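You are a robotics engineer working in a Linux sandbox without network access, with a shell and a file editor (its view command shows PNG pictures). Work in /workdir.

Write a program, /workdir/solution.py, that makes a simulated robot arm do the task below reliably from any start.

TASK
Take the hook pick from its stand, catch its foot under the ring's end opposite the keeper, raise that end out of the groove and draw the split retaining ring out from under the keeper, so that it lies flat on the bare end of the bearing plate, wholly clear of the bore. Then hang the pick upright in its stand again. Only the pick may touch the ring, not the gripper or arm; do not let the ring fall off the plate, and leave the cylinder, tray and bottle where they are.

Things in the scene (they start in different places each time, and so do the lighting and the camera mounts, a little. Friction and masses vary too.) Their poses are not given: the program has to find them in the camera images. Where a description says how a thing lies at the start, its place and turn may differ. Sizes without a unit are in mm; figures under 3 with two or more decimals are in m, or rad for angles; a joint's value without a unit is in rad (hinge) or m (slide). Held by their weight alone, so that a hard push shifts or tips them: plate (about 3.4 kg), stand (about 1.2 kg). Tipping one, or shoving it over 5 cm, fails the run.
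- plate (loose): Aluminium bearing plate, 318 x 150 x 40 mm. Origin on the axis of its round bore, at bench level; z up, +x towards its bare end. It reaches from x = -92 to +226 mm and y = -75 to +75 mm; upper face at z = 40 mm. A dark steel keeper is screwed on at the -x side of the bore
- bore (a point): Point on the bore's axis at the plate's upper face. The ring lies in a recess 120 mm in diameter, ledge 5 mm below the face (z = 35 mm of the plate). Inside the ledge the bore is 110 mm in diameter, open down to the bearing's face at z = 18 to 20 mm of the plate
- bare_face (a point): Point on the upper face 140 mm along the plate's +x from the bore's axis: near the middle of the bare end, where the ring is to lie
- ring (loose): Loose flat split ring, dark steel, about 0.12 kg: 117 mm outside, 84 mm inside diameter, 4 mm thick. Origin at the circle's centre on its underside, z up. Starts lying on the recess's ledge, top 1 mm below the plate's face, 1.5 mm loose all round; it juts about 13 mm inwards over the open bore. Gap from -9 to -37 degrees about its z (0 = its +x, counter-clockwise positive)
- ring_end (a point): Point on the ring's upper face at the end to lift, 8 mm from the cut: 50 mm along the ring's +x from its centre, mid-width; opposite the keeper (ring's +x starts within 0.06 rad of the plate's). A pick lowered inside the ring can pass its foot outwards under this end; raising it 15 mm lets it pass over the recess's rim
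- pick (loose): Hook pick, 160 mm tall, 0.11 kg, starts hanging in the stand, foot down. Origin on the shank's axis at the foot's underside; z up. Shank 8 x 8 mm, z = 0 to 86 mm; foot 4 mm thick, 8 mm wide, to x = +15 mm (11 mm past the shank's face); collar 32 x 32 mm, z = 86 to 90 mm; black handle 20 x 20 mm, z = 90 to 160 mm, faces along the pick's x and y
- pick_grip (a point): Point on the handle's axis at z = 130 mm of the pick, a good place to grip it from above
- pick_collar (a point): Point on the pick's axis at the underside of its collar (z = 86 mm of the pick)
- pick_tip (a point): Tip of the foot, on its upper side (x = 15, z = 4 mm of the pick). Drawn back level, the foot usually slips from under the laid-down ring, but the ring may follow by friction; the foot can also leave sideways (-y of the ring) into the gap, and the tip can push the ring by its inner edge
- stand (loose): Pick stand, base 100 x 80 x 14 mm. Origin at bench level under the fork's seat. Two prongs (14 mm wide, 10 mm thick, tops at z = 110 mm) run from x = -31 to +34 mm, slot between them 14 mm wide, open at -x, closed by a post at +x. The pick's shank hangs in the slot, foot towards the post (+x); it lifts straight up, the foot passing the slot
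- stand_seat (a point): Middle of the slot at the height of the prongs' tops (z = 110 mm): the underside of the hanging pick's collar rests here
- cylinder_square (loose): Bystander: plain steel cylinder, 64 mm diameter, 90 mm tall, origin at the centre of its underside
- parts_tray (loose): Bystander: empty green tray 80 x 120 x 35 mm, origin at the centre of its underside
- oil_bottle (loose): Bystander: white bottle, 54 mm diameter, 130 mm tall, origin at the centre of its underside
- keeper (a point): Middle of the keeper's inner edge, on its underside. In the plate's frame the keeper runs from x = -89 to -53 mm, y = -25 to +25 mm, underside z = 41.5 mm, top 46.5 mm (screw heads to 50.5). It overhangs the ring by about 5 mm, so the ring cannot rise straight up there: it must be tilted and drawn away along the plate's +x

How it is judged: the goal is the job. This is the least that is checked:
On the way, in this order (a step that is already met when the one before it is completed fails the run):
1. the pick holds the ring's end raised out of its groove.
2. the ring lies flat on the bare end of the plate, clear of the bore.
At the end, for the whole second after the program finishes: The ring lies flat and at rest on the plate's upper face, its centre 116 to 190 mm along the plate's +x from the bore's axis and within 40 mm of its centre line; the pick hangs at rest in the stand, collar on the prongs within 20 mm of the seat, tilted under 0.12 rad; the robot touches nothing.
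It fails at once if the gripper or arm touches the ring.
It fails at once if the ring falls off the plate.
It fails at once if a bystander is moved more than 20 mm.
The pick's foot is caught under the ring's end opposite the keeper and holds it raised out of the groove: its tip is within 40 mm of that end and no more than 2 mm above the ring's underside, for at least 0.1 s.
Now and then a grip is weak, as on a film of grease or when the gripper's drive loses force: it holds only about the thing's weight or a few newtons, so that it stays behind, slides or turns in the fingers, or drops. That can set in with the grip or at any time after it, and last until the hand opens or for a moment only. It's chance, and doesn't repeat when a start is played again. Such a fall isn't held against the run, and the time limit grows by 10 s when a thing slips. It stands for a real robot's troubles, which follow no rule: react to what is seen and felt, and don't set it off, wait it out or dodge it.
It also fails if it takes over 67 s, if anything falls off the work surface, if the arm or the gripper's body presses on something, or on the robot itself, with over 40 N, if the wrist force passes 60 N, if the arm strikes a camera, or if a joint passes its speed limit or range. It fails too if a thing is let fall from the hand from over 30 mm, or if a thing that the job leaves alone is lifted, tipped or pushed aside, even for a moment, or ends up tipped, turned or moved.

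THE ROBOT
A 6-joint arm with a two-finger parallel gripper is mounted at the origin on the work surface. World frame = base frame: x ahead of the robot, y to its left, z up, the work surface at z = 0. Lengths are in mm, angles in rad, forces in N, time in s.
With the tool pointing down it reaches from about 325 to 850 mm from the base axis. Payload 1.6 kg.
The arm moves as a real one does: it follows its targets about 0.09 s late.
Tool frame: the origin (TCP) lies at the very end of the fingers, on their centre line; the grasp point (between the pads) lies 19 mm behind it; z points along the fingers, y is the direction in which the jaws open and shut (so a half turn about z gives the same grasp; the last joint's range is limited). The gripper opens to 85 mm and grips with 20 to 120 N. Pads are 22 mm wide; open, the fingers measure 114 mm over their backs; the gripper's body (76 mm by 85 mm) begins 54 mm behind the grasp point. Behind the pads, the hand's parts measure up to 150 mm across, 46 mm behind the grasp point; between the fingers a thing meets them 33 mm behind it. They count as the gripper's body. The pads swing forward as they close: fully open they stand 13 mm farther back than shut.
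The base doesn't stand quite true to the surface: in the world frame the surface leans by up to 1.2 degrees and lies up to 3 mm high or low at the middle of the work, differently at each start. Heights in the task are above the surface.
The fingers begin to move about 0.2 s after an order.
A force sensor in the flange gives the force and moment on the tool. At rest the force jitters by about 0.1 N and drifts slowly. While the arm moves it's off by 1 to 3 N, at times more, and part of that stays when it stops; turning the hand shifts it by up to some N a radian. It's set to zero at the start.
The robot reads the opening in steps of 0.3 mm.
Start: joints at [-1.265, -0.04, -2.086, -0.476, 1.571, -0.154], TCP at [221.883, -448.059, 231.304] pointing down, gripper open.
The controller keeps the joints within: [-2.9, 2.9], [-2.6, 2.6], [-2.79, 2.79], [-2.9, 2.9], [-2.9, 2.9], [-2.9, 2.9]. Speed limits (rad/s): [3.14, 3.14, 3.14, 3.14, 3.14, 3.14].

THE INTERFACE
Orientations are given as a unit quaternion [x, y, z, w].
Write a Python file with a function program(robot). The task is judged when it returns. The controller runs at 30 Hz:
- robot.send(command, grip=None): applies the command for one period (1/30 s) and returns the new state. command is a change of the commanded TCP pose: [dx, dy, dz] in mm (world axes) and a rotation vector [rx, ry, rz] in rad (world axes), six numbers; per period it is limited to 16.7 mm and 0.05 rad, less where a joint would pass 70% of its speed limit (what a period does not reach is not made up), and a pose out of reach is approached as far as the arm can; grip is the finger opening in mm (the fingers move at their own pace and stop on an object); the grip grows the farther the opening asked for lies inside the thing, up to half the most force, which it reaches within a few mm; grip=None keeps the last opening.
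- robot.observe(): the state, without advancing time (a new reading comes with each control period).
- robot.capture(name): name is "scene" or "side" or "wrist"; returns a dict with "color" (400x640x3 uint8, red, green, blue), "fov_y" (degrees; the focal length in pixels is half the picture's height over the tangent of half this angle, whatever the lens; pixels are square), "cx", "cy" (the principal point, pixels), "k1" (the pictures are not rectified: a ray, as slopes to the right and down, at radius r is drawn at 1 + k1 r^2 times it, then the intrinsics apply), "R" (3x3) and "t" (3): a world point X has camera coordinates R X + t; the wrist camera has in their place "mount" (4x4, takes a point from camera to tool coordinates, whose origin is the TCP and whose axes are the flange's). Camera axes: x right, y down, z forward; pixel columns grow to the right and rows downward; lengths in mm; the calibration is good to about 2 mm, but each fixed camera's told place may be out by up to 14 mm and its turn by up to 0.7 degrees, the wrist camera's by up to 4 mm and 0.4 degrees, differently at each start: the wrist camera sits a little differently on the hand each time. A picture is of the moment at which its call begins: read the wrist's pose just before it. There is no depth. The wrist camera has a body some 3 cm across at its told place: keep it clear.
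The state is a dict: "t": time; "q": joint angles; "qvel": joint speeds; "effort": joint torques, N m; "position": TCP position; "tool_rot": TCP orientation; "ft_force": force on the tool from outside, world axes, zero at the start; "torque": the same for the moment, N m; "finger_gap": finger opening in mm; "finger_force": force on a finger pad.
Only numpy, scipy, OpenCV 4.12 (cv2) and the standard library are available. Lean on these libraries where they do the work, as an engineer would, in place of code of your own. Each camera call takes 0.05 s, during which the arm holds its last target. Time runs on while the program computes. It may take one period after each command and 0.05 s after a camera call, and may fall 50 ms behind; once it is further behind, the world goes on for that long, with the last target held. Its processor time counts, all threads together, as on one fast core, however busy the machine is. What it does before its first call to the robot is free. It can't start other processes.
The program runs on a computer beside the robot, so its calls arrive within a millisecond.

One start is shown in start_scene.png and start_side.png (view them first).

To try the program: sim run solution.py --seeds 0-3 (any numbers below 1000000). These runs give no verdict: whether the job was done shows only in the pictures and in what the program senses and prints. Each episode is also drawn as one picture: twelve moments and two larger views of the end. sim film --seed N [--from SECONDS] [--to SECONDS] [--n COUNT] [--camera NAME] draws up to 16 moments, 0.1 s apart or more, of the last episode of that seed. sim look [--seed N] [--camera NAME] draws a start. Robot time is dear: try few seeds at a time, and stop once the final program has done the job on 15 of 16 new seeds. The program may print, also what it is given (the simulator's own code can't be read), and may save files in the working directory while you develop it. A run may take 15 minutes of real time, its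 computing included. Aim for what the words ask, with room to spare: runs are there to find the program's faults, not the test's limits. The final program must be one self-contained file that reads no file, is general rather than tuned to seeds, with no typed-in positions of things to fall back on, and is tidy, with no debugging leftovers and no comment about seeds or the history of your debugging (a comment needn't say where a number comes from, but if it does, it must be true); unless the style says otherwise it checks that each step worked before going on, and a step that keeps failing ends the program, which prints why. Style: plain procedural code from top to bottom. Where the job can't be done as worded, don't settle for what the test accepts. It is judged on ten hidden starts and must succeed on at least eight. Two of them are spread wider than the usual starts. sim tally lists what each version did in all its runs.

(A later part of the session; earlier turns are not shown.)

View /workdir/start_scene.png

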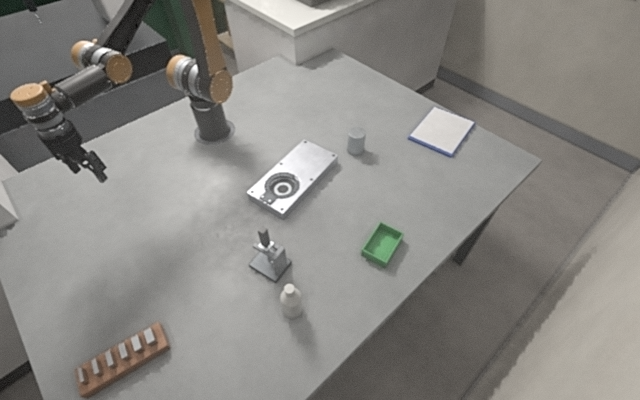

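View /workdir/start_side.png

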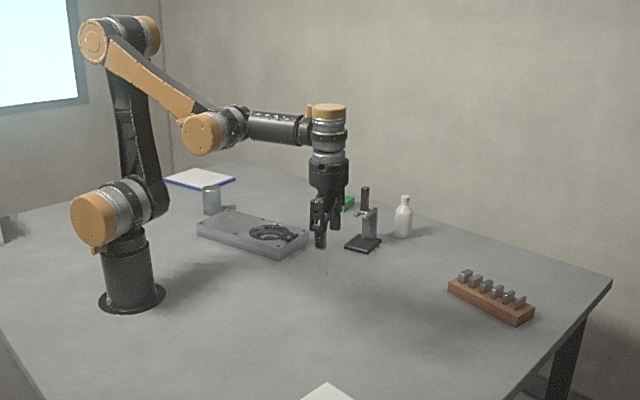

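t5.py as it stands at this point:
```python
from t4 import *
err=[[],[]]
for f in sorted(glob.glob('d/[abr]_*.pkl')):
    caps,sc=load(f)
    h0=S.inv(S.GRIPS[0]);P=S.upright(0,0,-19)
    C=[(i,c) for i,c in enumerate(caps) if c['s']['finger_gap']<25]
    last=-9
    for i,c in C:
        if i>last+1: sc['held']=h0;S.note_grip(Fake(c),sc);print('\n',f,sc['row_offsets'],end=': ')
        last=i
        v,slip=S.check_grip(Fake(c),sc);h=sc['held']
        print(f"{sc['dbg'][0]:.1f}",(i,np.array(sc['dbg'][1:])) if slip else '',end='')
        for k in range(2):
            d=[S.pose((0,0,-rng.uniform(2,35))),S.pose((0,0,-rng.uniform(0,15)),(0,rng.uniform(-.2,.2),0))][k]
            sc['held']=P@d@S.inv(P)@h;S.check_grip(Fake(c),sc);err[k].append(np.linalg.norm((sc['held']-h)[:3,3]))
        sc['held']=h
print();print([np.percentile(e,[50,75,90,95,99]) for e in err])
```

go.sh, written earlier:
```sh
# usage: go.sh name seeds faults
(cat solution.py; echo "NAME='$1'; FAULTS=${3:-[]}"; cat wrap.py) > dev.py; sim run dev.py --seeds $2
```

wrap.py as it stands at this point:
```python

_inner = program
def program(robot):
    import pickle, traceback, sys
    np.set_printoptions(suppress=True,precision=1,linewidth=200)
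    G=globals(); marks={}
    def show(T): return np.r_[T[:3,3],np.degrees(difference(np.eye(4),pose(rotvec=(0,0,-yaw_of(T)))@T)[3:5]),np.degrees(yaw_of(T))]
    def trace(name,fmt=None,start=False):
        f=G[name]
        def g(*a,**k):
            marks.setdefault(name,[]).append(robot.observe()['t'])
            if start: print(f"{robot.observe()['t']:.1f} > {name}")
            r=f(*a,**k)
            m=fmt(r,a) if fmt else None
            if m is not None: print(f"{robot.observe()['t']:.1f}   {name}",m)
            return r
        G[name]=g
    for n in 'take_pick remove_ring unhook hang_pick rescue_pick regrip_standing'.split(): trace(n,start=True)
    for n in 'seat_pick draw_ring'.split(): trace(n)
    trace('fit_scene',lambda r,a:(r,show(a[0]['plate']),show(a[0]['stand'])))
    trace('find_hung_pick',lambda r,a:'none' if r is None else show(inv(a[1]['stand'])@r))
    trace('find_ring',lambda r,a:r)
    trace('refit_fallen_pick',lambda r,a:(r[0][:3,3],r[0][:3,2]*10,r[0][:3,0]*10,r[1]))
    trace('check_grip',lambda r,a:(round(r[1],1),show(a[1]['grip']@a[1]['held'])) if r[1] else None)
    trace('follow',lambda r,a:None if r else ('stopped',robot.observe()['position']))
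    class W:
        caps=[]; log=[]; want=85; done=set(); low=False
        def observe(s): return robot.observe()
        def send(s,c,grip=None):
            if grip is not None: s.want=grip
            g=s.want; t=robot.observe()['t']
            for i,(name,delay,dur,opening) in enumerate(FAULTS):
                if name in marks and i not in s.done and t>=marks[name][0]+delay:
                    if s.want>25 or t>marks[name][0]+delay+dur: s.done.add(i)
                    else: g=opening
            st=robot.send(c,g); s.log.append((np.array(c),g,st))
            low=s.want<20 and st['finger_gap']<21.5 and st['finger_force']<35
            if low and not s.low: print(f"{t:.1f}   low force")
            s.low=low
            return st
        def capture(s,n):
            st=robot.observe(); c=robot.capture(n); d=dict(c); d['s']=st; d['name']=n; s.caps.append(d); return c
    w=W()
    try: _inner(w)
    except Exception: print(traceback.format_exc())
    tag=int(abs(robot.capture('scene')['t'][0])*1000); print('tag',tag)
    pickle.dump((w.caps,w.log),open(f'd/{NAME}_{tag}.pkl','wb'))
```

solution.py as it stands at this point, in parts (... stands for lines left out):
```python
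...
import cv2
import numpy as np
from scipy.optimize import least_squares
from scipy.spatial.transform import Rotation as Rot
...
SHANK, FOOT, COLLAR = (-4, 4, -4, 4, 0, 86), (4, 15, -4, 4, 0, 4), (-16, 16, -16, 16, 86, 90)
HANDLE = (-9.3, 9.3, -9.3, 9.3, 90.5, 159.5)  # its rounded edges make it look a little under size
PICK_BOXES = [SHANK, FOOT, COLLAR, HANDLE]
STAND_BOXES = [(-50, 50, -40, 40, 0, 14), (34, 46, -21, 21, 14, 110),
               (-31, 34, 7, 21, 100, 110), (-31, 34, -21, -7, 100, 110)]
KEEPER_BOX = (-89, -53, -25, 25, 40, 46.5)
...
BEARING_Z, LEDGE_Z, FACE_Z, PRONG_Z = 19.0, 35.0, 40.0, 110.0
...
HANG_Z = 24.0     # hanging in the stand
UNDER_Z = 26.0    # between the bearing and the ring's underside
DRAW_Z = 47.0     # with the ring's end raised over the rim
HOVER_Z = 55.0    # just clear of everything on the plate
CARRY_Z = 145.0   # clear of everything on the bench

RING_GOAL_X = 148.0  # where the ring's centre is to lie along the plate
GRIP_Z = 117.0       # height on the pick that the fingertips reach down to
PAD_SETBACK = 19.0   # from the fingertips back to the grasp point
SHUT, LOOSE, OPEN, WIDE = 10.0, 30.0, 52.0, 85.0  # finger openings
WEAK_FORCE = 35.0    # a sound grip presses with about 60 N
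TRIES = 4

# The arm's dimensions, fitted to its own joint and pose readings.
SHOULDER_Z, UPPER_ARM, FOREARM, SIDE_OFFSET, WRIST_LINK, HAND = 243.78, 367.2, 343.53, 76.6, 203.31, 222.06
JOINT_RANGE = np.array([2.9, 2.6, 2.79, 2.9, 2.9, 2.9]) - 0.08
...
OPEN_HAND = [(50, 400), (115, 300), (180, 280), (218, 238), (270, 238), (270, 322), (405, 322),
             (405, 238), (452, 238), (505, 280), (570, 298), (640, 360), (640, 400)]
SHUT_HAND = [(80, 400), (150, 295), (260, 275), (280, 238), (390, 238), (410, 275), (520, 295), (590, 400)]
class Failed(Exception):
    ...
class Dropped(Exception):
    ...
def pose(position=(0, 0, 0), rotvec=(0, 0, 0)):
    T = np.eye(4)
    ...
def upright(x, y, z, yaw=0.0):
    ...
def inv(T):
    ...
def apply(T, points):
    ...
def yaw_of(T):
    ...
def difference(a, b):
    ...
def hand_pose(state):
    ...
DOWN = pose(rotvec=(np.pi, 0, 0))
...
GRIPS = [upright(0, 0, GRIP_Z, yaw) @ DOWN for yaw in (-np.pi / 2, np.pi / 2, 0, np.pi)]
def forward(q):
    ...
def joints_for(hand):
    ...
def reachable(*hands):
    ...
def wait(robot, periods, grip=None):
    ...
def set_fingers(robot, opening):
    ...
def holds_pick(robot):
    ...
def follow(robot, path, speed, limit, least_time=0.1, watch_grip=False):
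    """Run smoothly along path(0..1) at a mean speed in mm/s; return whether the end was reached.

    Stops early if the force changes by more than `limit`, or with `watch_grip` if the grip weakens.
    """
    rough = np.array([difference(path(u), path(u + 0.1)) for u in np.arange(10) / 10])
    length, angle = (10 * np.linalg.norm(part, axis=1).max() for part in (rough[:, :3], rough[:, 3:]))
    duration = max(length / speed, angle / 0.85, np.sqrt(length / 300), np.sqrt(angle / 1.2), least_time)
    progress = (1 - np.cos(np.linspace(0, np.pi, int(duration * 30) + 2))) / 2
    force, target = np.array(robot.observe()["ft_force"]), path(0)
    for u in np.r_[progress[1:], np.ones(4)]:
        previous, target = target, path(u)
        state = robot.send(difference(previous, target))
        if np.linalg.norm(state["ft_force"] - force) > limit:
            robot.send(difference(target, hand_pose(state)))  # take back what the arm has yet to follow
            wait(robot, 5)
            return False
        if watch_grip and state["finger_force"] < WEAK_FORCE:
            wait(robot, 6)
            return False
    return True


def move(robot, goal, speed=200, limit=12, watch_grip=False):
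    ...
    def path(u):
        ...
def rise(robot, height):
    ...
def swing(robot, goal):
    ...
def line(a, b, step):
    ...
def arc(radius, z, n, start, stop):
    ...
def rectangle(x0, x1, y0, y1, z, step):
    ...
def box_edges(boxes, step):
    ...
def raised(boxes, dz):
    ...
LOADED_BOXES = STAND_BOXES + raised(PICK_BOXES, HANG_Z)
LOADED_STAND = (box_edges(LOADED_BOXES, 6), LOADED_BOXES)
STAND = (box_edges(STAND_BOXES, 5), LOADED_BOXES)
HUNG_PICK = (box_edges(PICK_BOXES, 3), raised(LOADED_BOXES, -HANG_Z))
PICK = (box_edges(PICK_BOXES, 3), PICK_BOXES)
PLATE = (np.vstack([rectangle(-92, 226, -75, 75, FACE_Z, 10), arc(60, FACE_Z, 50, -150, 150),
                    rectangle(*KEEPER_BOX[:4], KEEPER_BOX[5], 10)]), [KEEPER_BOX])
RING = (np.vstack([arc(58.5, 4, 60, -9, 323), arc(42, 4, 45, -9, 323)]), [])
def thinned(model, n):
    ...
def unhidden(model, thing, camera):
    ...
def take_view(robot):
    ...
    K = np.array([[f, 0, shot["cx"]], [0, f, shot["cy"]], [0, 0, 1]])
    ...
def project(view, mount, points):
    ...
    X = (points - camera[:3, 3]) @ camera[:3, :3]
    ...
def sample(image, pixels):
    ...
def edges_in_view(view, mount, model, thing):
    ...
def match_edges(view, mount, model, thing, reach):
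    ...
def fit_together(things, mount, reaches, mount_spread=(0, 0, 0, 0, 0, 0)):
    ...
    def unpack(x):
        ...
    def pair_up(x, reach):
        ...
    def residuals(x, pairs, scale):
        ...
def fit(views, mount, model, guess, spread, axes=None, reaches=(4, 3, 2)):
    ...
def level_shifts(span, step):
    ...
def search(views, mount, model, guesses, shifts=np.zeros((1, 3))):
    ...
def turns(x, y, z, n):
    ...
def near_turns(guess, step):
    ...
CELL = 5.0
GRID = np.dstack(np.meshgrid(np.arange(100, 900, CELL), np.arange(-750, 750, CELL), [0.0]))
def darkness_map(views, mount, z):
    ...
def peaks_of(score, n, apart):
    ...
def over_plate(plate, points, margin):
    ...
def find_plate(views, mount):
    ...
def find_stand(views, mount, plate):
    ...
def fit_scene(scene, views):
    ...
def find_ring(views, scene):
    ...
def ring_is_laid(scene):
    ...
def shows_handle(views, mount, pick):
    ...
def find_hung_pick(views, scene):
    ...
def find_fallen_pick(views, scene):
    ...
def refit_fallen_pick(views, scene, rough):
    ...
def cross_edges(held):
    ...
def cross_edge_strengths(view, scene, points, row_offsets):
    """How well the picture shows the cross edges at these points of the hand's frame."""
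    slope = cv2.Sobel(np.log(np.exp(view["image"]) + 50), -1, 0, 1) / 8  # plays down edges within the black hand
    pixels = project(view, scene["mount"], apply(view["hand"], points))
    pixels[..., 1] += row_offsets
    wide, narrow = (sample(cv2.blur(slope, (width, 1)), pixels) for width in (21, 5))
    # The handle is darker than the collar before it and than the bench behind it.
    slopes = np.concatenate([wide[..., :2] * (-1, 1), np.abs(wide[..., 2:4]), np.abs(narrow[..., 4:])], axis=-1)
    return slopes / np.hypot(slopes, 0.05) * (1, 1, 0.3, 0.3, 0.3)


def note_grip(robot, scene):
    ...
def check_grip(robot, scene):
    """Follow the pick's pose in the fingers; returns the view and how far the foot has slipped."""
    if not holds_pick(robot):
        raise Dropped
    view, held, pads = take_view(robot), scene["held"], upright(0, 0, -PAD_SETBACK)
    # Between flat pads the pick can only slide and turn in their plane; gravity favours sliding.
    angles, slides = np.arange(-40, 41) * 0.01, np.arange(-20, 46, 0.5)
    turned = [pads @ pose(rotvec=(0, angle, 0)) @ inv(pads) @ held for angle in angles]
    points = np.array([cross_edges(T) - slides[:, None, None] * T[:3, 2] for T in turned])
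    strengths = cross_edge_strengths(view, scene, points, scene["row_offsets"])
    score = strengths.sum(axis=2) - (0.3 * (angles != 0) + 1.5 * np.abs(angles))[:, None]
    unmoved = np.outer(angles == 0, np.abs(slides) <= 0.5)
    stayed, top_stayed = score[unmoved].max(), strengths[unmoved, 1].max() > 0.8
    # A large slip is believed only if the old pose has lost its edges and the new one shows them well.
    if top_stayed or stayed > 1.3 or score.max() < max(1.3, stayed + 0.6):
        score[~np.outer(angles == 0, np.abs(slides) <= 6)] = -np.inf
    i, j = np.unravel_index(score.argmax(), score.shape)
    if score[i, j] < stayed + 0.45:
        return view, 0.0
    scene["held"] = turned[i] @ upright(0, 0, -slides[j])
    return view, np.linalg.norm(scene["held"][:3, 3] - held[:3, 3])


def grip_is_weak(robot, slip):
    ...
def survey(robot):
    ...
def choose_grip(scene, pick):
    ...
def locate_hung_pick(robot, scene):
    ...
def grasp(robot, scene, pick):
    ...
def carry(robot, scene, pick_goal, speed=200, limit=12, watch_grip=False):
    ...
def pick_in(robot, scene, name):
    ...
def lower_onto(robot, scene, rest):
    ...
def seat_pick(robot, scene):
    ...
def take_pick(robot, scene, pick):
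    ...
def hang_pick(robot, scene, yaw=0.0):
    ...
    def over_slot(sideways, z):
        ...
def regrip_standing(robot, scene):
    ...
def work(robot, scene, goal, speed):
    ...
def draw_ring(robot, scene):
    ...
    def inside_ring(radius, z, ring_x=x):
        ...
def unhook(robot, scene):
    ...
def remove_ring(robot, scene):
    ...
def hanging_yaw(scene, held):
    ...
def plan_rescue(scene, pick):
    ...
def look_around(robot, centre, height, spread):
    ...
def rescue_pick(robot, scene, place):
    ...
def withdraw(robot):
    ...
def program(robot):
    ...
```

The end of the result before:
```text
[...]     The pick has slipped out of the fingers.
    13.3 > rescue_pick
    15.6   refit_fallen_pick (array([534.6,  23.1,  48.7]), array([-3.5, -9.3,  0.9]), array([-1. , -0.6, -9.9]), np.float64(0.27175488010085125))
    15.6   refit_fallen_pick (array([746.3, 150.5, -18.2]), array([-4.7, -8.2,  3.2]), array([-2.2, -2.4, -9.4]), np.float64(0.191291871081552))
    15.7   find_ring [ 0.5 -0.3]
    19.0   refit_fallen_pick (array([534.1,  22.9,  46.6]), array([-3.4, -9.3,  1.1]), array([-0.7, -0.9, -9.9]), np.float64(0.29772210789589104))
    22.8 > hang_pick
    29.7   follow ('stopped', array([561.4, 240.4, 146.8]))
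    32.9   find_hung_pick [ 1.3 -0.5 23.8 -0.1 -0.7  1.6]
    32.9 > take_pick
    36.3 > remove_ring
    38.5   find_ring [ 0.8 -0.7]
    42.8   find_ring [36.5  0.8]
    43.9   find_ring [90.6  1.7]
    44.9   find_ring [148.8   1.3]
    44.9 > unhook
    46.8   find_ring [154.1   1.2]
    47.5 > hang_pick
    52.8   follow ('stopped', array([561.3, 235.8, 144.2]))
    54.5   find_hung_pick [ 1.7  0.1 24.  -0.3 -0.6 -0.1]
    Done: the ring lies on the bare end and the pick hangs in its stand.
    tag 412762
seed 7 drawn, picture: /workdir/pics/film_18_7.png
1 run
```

```bash
cd /workdir; python3 - <<'E'
s=open('solution.py').read()
s=s.replace("return slopes / np.hypot(slopes, 0.05) *","return np.maximum(slopes, 0) / np.hypot(slopes, 0.05) *")
s=s.replace('''    stayed, top_stayed = score[unmoved].max(), strengths[unmoved, 1].max() > 0.8
''','''    if strengths[unmoved, 1].max() > 0.8:  # the handle's top, the most sensitive edge, is where it was
        return view, 0.0
    stayed = score[unmoved].max()
''').replace("if top_stayed or stayed > 1.3","if stayed > 1.3")
open('solution.py','w').write(s)
E
sed "s/^    if strengths\[unmoved, 1\].*/    scene['dbg'] = strengths[unmoved,1].max(), score.max()\n&/; s/^    if score\[i, j\] < stayed/    scene['dbg'] = stayed, score[i, j], angles[i], slides[j]\n&/; s/GRIP_Z = 117/GRIP_Z = 113/" solution.py > s_dbg.py; OMP_NUM_THREADS=1 python3 t5.py; sim film --seed 7 --from 12 --to 32 --n 16 --camera side
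```

```text

 d/a_390311.pkl [-0.2 -0.8  0.   0.   0. ]: 1.0 1.0 1.0 1.0 1.0 1.0 1.0 1.0 1.0 1.0 1.0 1.0 1.0 1.0 1.0 1.0 1.0 1.0 1.0 1.0 
 d/a_393473.pkl [ 0.  -0.2  0.   0.  -0. ]: 0.8 0.8 0.8 0.8 0.9 
 d/a_393473.pkl [ 0.  0. -0.  0.  0.]: 2.1 2.4 1.0 1.0 1.0 1.0 1.0 1.0 1.0 1.0 1.0 1.0 1.0 0.5 (25, array([1.9, 0.1, 8.5]))1.0 1.0 1.0 2.1 2.3 2.3 2.2 2.3 
 d/a_402082.pkl [-0.5 -3.  -0.   0.  -0. ]: 0.9 0.9 0.9 0.9 0.9 
 d/a_402082.pkl [-0.5 -3.  -0.   0.  -0. ]: 0.9 0.9 0.9 0.9 0.9 
 d/a_402082.pkl [-0.5 -2.  -0.   0.  -0. ]: 0.9 0.9 0.9 0.9 0.9 
 d/a_402082.pkl [ 0. -2. -0.  0. -0.]: 0.9 0.9 0.9 0.9 0.9 
 d/a_402082.pkl [-0.5 -3.  -0.   0.  -0. ]: 0.9 0.9 0.9 0.9 0.9 
 d/a_402082.pkl [-1.5 -3.8  0.   0.  -0. ]: 0.8 0.8 0.8 0.8 0.8 
 d/a_402082.pkl [-0.5 -3.  -0.   0.  -0. ]: 0.9 0.9 0.9 0.9 0.9 
 d/a_418284.pkl [-1. -4.  0.  0. -0.]: 1.0 1.0 1.0 0.9 1.0 
 d/a_418284.pkl [-0.2  0.   0.   0.  -0. ]: 1.0 1.0 1.0 1.0 1.0 1.0 1.0 1.0 1.0 1.0 1.0 1.0 1.0 1.0 1.0 1.0 1.0 1.0 1.0 1.0 
 d/b_393473.pkl [ 0.  -0.5  0.   0.  -0. ]: 2.2 2.1 2.3 1.0 1.0 1.0 1.0 1.0 1.0 1.0 1.0 1.0 1.0 1.0 2.2 2.2 2.4 2.3 
 d/b_402082.pkl [-0.2 -2.8  0.   0.   0. ]: 0.9 0.6 (6, array([2.5, 0. , 5. ]))0.9 0.9 
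 d/b_402082.pkl [-0.2 -2.8  0.   0.  -0. ]: 0.9 0.9 0.9 1.0 1.0 1.0 1.0 1.0 1.0 1.0 1.0 1.0 1.0 1.0 1.0 1.0 0.9 0.9 0.9 0.9 0.9 0.9 0.9 0.9 
 d/b_412164.pkl [ 0.  1.  0.  0. -0.]: 1.0 1.0 1.0 1.0 1.0 1.0 1.0 1.0 1.0 1.0 1.0 1.0 0.9 1.0 1.0 1.0 1.0 1.0 
 d/r_388458.pkl [ 1.2  2.2  0.  -0.   0. ]: 1.0 0.4 (7, array([2., 0., 3.]))1.0 1.0 1.0 1.0 1.0 1.0 1.0 1.0 1.0 1.0 1.0 1.0 1.0 
 d/r_396834.pkl [ 0.5  4.   0.   0.  -0. ]: 0.9 0.9 1.0 1.0 1.0 1.0 1.0 1.0 1.0 1.0 1.0 1.0 1.0 1.0 0.9 0.9 
[array([ 0.4,  0.7,  4. ,  8. , 11. ]), array([ 5.2, 20.9, 31.5, 34.8, 36.8])]
picture: /workdir/pics/part_0_7.png
```

View /workdir/pics/part_0_7.png

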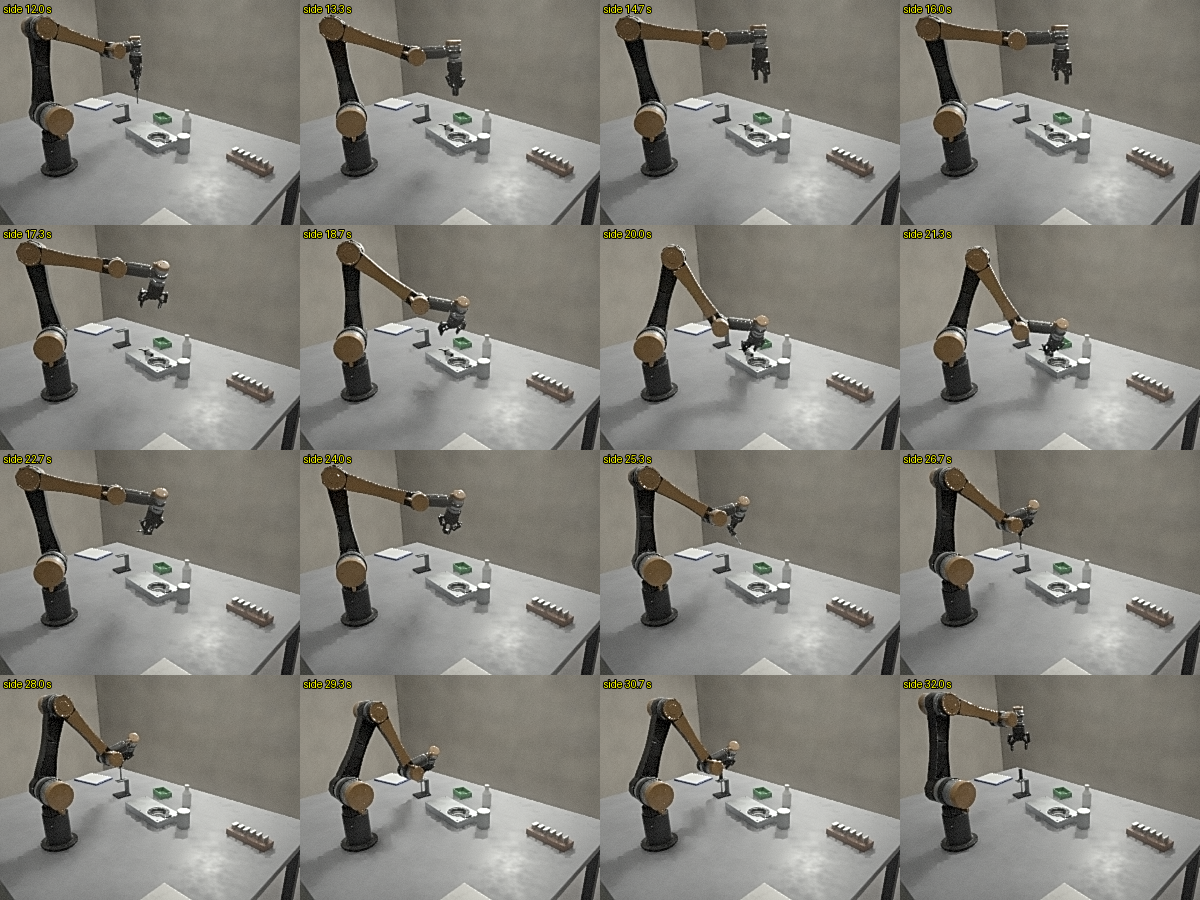

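```bash
cd /workdir; F='grep -v -e fit_scene -e drawn -e "^1 run"'; bash go.sh d 8 "[('note_grip',0,9,20.6),('draw_ring',2.3,9,20.6)]" | grep -v -e fit_scene -e drawn &
sleep 3; wait; bash go.sh d 9 "[('draw_ring',4.4,9,20.6),('hang_pick',0.6,0.7,26)]" | grep -v -e fit_scene -e drawn
```

```text
seed 8: ran (34.89 s, 0.72 s of it while the program computed)
  peaks (forces smoothed over 0.04 s; joint_speed as a share of its limit): {'wrist_N': 5.51, 'joint_speed': 0.31}
  printed:
    4.6   find_ring [0.5 0.3]
    8.5   find_hung_pick [-2.3  0.2 23.7 -0.2  0.3  1.3]
    8.5 > take_pick
    12.0 > remove_ring
    14.6   find_ring [ 0.9 -0.3]
    17.2   low force
    17.4   follow ('stopped', array([482.7, -15.7, 152.3]))
    17.4   check_grip (np.float64(13.5), array([ -0. ,  -0.5, -13.6,   0. ,   0. ,  -0. ]))
    17.4 > regrip_standing
    The grip on the pick is poor: standing it down to grip it again.
    18.0   check_grip (np.float64(7.4), array([-0. ,  3.8, -7.6,  1.8,  0. , -0. ]))
    19.2   check_grip (np.float64(2.5), array([-0. , -0.2,  2.5, -0. , -0. , -0. ]))
    21.5   find_ring [40.5 -2.6]
    22.6   find_ring [91.   1.9]
    23.6   find_ring [148.8   2.6]
    23.6 > unhook
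    25.5   find_ring [151.    1.6]
    26.2 > hang_pick
    31.9   follow ('stopped', array([ 554.9, -428.1,  143.6]))
    33.5   find_hung_pick [ 0.7  1.3 23.8 -0.5  0.1 -1.3]
    Done: the ring lies on the bare end and the pick hangs in its stand.
    tag 369844
1 run
seed 9: ran (54.38 s, 2.38 s of it while the program computed)
  peaks (forces smoothed over 0.04 s; joint_speed as a share of its limit): {'wrist_N': 10.56, 'joint_speed': 0.52}
  printed:
    4.5   find_ring [0.7 0.7]
    8.2   find_hung_pick [-2.  -0.4 24.  -0.4  0.3  1.8]
    8.2 > take_pick
    11.7 > remove_ring
    14.5   find_ring [ 0.7 -0.3]
    18.8   find_ring [35.5  0.3]
    19.1   low force
    19.4   follow ('stopped', array([568. , -19.4, 165.8]))
    19.4   check_grip (np.float64(8.5), array([-0. ,  0.1, -8.6,  0.1,  0. , -0. ]))
    19.4 > regrip_standing
    The grip on the pick is poor: standing it down to grip it again.
    19.8   check_grip (np.float64(2.0), array([-0. ,  0.1, -6.6,  0.1,  0. , -0. ]))
    21.9   find_ring [92.6 -0.3]
    23.0   find_ring [147.8   1. ]
    23.0 > unhook
    24.9   find_ring [151.5   0.5]
    25.6 > hang_pick
    27.1   low force
    The pick has slipped out of the fingers.
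    29.0   find_hung_pick none
    29.0 > rescue_pick
    32.1   refit_fallen_pick (array([ 523.2, -118.3,   49.7]), array([ 5.3,  8.4, -0.9]), array([ -0.7,  -0.5, -10. ]), np.float64(0.14479635216092407))
    32.2   refit_fallen_pick (array([ 515.8, -135.5,   48.3]), array([ 7.5, -6.3,  1.9]), array([-2.2,  0.3,  9.7]), np.float64(0.12192610260296077))
    35.2   refit_fallen_pick (array([ 476.2, -133.7,   -2.6]), array([-2.4, -9.4,  2.3]), array([-0.4, -2.3, -9.7]), np.float64(0.3452610505710727))
    35.2   find_ring [150.6   0.6]
    38.8   refit_fallen_pick (array([ 478.1, -132.8,    1.5]), array([-2.7, -9.5,  1.9]), array([-0.4, -1.8, -9.8]), np.float64(0.32810625205663063))
    42.6 > hang_pick
    48.6   follow ('stopped', array([ 370.3, -404.8,  147.9]))
    53.0   find_hung_pick [ 1.4 -0.4 24.  -0.1  0.3 -0.9]
    Done: the ring lies on the bare end and the pick hangs in its stand.
    tag 422046
1 run
```

```bash
cd /workdir; python3 - <<'E'
s=open('solution.py').read()
s=s.replace('''    force, target = np.array(robot.observe()["ft_force"]), path(0)
''','''    force, target, holding = np.array(robot.observe()["ft_force"]), path(0), holds_pick(robot)
''').replace('''        if watch_grip and state["finger_force"] < WEAK_FORCE:''','''        if holding and state["finger_gap"] < 16:
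            wait(robot, 6)
            raise Dropped
        if watch_grip and state["finger_force"] < WEAK_FORCE:''')
open('solution.py','w').write(s)
w=open('wrap.py').read()
w=w.replace("'seat_pick draw_ring'","'seat_pick draw_ring note_grip'").replace("    class W:","""    ow=G['work']; calls=[0]
    def work_(*a):
        r=ow(*a); calls[0]+=1
        return r and calls[0] not in BLOCK
    G['work']=work_
    class W:""")
open('wrap.py','w').write(w)
E
sed -i 's/FAULTS=${3:-\[\]}"/FAULTS=${3:-[]}; BLOCK=${4:-[]}"/' go.sh
bash go.sh e 10 "[('note_grip',0,9,20.6)]" "[5]" | grep -v -e fit_scene -e drawn;  bash go.sh e 11,12 "[('remove_ring',0.55,0.25,26)]" | grep -v -e fit_scene -e drawn
```

```text
seed 10: ran (39.05 s, 0.65 s of it while the program computed)
  peaks (forces smoothed over 0.04 s; joint_speed as a share of its limit): {'wrist_N': 5.84, 'joint_speed': 0.26}
  printed:
    4.6   find_ring [ 0.8 -0.1]
    8.2   find_hung_pick [-2.8 -0.2 24.  -0.2  0.6  1.6]
    8.2 > take_pick
    10.2   low force
    10.4   follow ('stopped', array([ 439.2, -389.6,  158.1]))
    10.4   check_grip (np.float64(17.0), array([ -0. ,   0.2, -17.1,   0.1,   0. ,  -0. ]))
    The grip on the pick is poor: putting it back to grip it again.
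    11.0   check_grip (np.float64(5.0), array([ -0. ,   0.2, -12.1,   0.1,   0. ,  -0. ]))
    12.5   find_hung_pick [-0.3  0.5 24.  -0.3  0.1 -1.8]
    12.5 > take_pick
    15.9 > remove_ring
    18.1   find_ring [ 1.  -0.5]
    The pick is blocked: backing out.
    22.3 > unhook
    24.2   find_ring [40.1  0.5]
    26.9   find_ring [93.9  4. ]
    28.0   find_ring [152.    4.9]
    28.0 > unhook
    29.9   find_ring [153.1   5.1]
    30.6 > hang_pick
    36.0   follow ('stopped', array([ 441.8, -389.9,  139.1]))
    37.7   find_hung_pick [ 0.7 -0.6 24.   0.1  0.2 -1.9]
    Done: the ring lies on the bare end and the pick hangs in its stand.
    tag 442560
1 run
seed 11: stopped at 67.00 s: out of time (67.0 s, 5.53 s of it while the program computed)
  peaks (forces smoothed over 0.04 s; joint_speed as a share of its limit): {'wrist_N': 2.5, 'joint_speed': 0.52}
  printed:
    4.4   find_ring [-0.   0.6]
    8.1   find_hung_pick [ 0.7  0.6 23.7 -0.1 -0.3  0.2]
    8.1 > take_pick
    11.5 > remove_ring
    12.6   low force
    The pick has slipped out of the fingers.
    12.9 > rescue_pick
    15.2   refit_fallen_pick (array([585.8, -94.5,  -2.6]), array([-3.5, -9. ,  2.7]), array([-1.2, -2.5, -9.6]), np.float64(0.25463977659212916))
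    15.3   refit_fallen_pick (array([ 560.1, -120.8,   48.1]), array([-2.5, -9.7, -0.4]), array([ -0.2,   0.4, -10. ]), np.float64(0.26017527842090005))
    15.3   find_ring [-0.3  0.3]
    19.0   refit_fallen_pick (array([ 559.7, -120.2,   47.1]), array([-2.5, -9.6, -1. ]), array([ 0.1,  1. , -9.9]), np.float64(0.19976334147788583))
    21.0   low force
    The pick has slipped out of the fingers.
    22.2 > rescue_pick
    26.4   refit_fallen_pick (array([ 577.8, -134.7,   24.6]), array([-3.3, -9.4,  0.7]), array([-1.4, -0.3, -9.9]), np.float64(0.24086664734952262))
    26.5   refit_fallen_pick (array([ 521.9, -274.3,  -11.6]), array([ 0.5, -9.9,  1.6]), array([-1.9, -1.7, -9.7]), np.float64(0.06584146927639895))
    26.6   find_ring [-0.5 -0. ]
    30.0   refit_fallen_pick (array([ 579.3, -133.5,   27.8]), array([-4. , -9.1,  1.2]), array([-1.7, -0.5, -9.8]), np.float64(0.18845011692887584))
    31.8   low force
    The pick has slipped out of the fingers.
    33.0 > rescue_pick
    36.9   refit_fallen_pick (array([ 580.8, -128.5,   39.6]), array([-3. , -9.1,  2.7]), array([-2.3, -2. , -9.5]), np.float64(0.24977318613119157))
    37.0   refit_fallen_pick (array([ 517.2, -273.1,   -6.6]), array([ 0.8, -9.9,  1.4]), array([-0.4, -1.4, -9.9]), np.float64(0.12390299475660066))
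    37.1   find_ring [-0.4  0. ]
    40.3   refit_fallen_pick (array([ 567.8, -141. ,    3.5]), array([-2.5, -8.4,  4.8]), array([2.2, 4.4, 8.7]), np.float64(0.21435259527779416))
    42.5   low force
    The pick has slipped out of the fingers.
    43.7 > rescue_pick
    47.4   refit_fallen_pick (array([ 573.4, -146.7,   25.9]), array([-3.8, -9.1, -1.7]), array([-1.1,  2.2, -9.7]), np.float64(0.2399085197592338))
    47.5   refit_fallen_pick (array([ 580.2, -130.5,   28.3]), array([-3. , -9.2,  2.6]), array([2.3, 1.9, 9.5]), np.float64(0.2557305690269318))
    47.5   find_ring [-0.6 -0.3]
    50.9   refit_fallen_pick (array([ 577.4, -133.7,   13.8]), array([-3.3, -8.4,  4.3]), array([-3.5, -3.1, -8.8]), np.float64(0.2092922178374429))
    52.9   low force
    The pick has slipped out of the fingers.
    54.0 > rescue_pick
    57.9   refit_fallen_pick (array([ 553.7, -149.4,   47.2]), array([ 3.4,  8.9, -2.9]), array([-2. , -2.3, -9.5]), np.float64(0.23711330090399546))
    58.0   refit_fallen_pick (array([ 582. , -127.1,   46.8]), array([-3.3, -9.3,  1.9]), array([-2.2, -1.2, -9.7]), np.float64(0.2356347863030581))
    58.0   find_ring [-0.6 -0.3]
    61.8   refit_fallen_pick (array([ 550.2, -150.6,   45.3]), array([ 3.2,  9.3, -2. ]), array([-1.7, -1.6, -9.7]), np.float64(0.1848367438693026))
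    63.8   low force
    The pick has slipped out of the fingers.
    65.0 > rescue_pick
seed 12: ran (56.76 s, 1.74 s of it while the program computed)
  peaks (forces smoothed over 0.04 s; joint_speed as a share of its limit): {'wrist_N': 8.29, 'joint_speed': 0.41}
  printed:
    4.6   find_ring [ 0.1 -0.3]
    7.8   find_hung_pick [-1.7  2.3 23.6  0.4  0.3  0.3]
    7.8 > take_pick
    11.3 > remove_ring
    12.3   low force
    The pick has slipped out of the fingers.
    12.6 > rescue_pick
    15.0   refit_fallen_pick (array([ 478.8, -242.8,   -2.6]), array([-0.5,  9.8,  2.1]), array([10. ,  0.4,  0.2]), np.float64(0.34159138466736483))
    15.1   refit_fallen_pick (array([ 472.9, -233.4,  -17.2]), array([0.1, 9.3, 3.7]), array([-0.1,  3.7, -9.3]), np.float64(0.3320646657793374))
    18.2   refit_fallen_pick (array([ 482.2, -243.7,    8. ]), array([-0.7,  9.9,  1.4]), array([10. ,  0.7,  0.1]), np.float64(0.3514431974775405))
    21.9 > hang_pick
    27.2   follow ('stopped', array([ 371.8, -244.1,  144.5]))
    30.5   find_hung_pick [ 1.8  0.2 23.6 -0.1  0.  -1.7]
    30.5 > take_pick
    33.9 > remove_ring
    35.9   find_ring [ 0.5 -0.7]
    40.2   find_ring [ 1.3 -1.3]
    The ring has not come along: backing out.
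    40.2 > unhook
    42.1   find_ring [40.4  0. ]
    44.8   find_ring [94.4  3.8]
    45.8   find_ring [153.1   4.9]
    45.8 > unhook
    47.7   find_ring [153.9   5.2]
    48.4 > hang_pick
    53.7   follow ('stopped', array([ 370.7, -254.3,  143.2]))
    55.4   find_hung_pick [ 0.5 -0.7 23.9  0.   0.1 -0.8]
    Done: the ring lies on the bare end and the pick hangs in its stand.
    tag 382976
2 run
```

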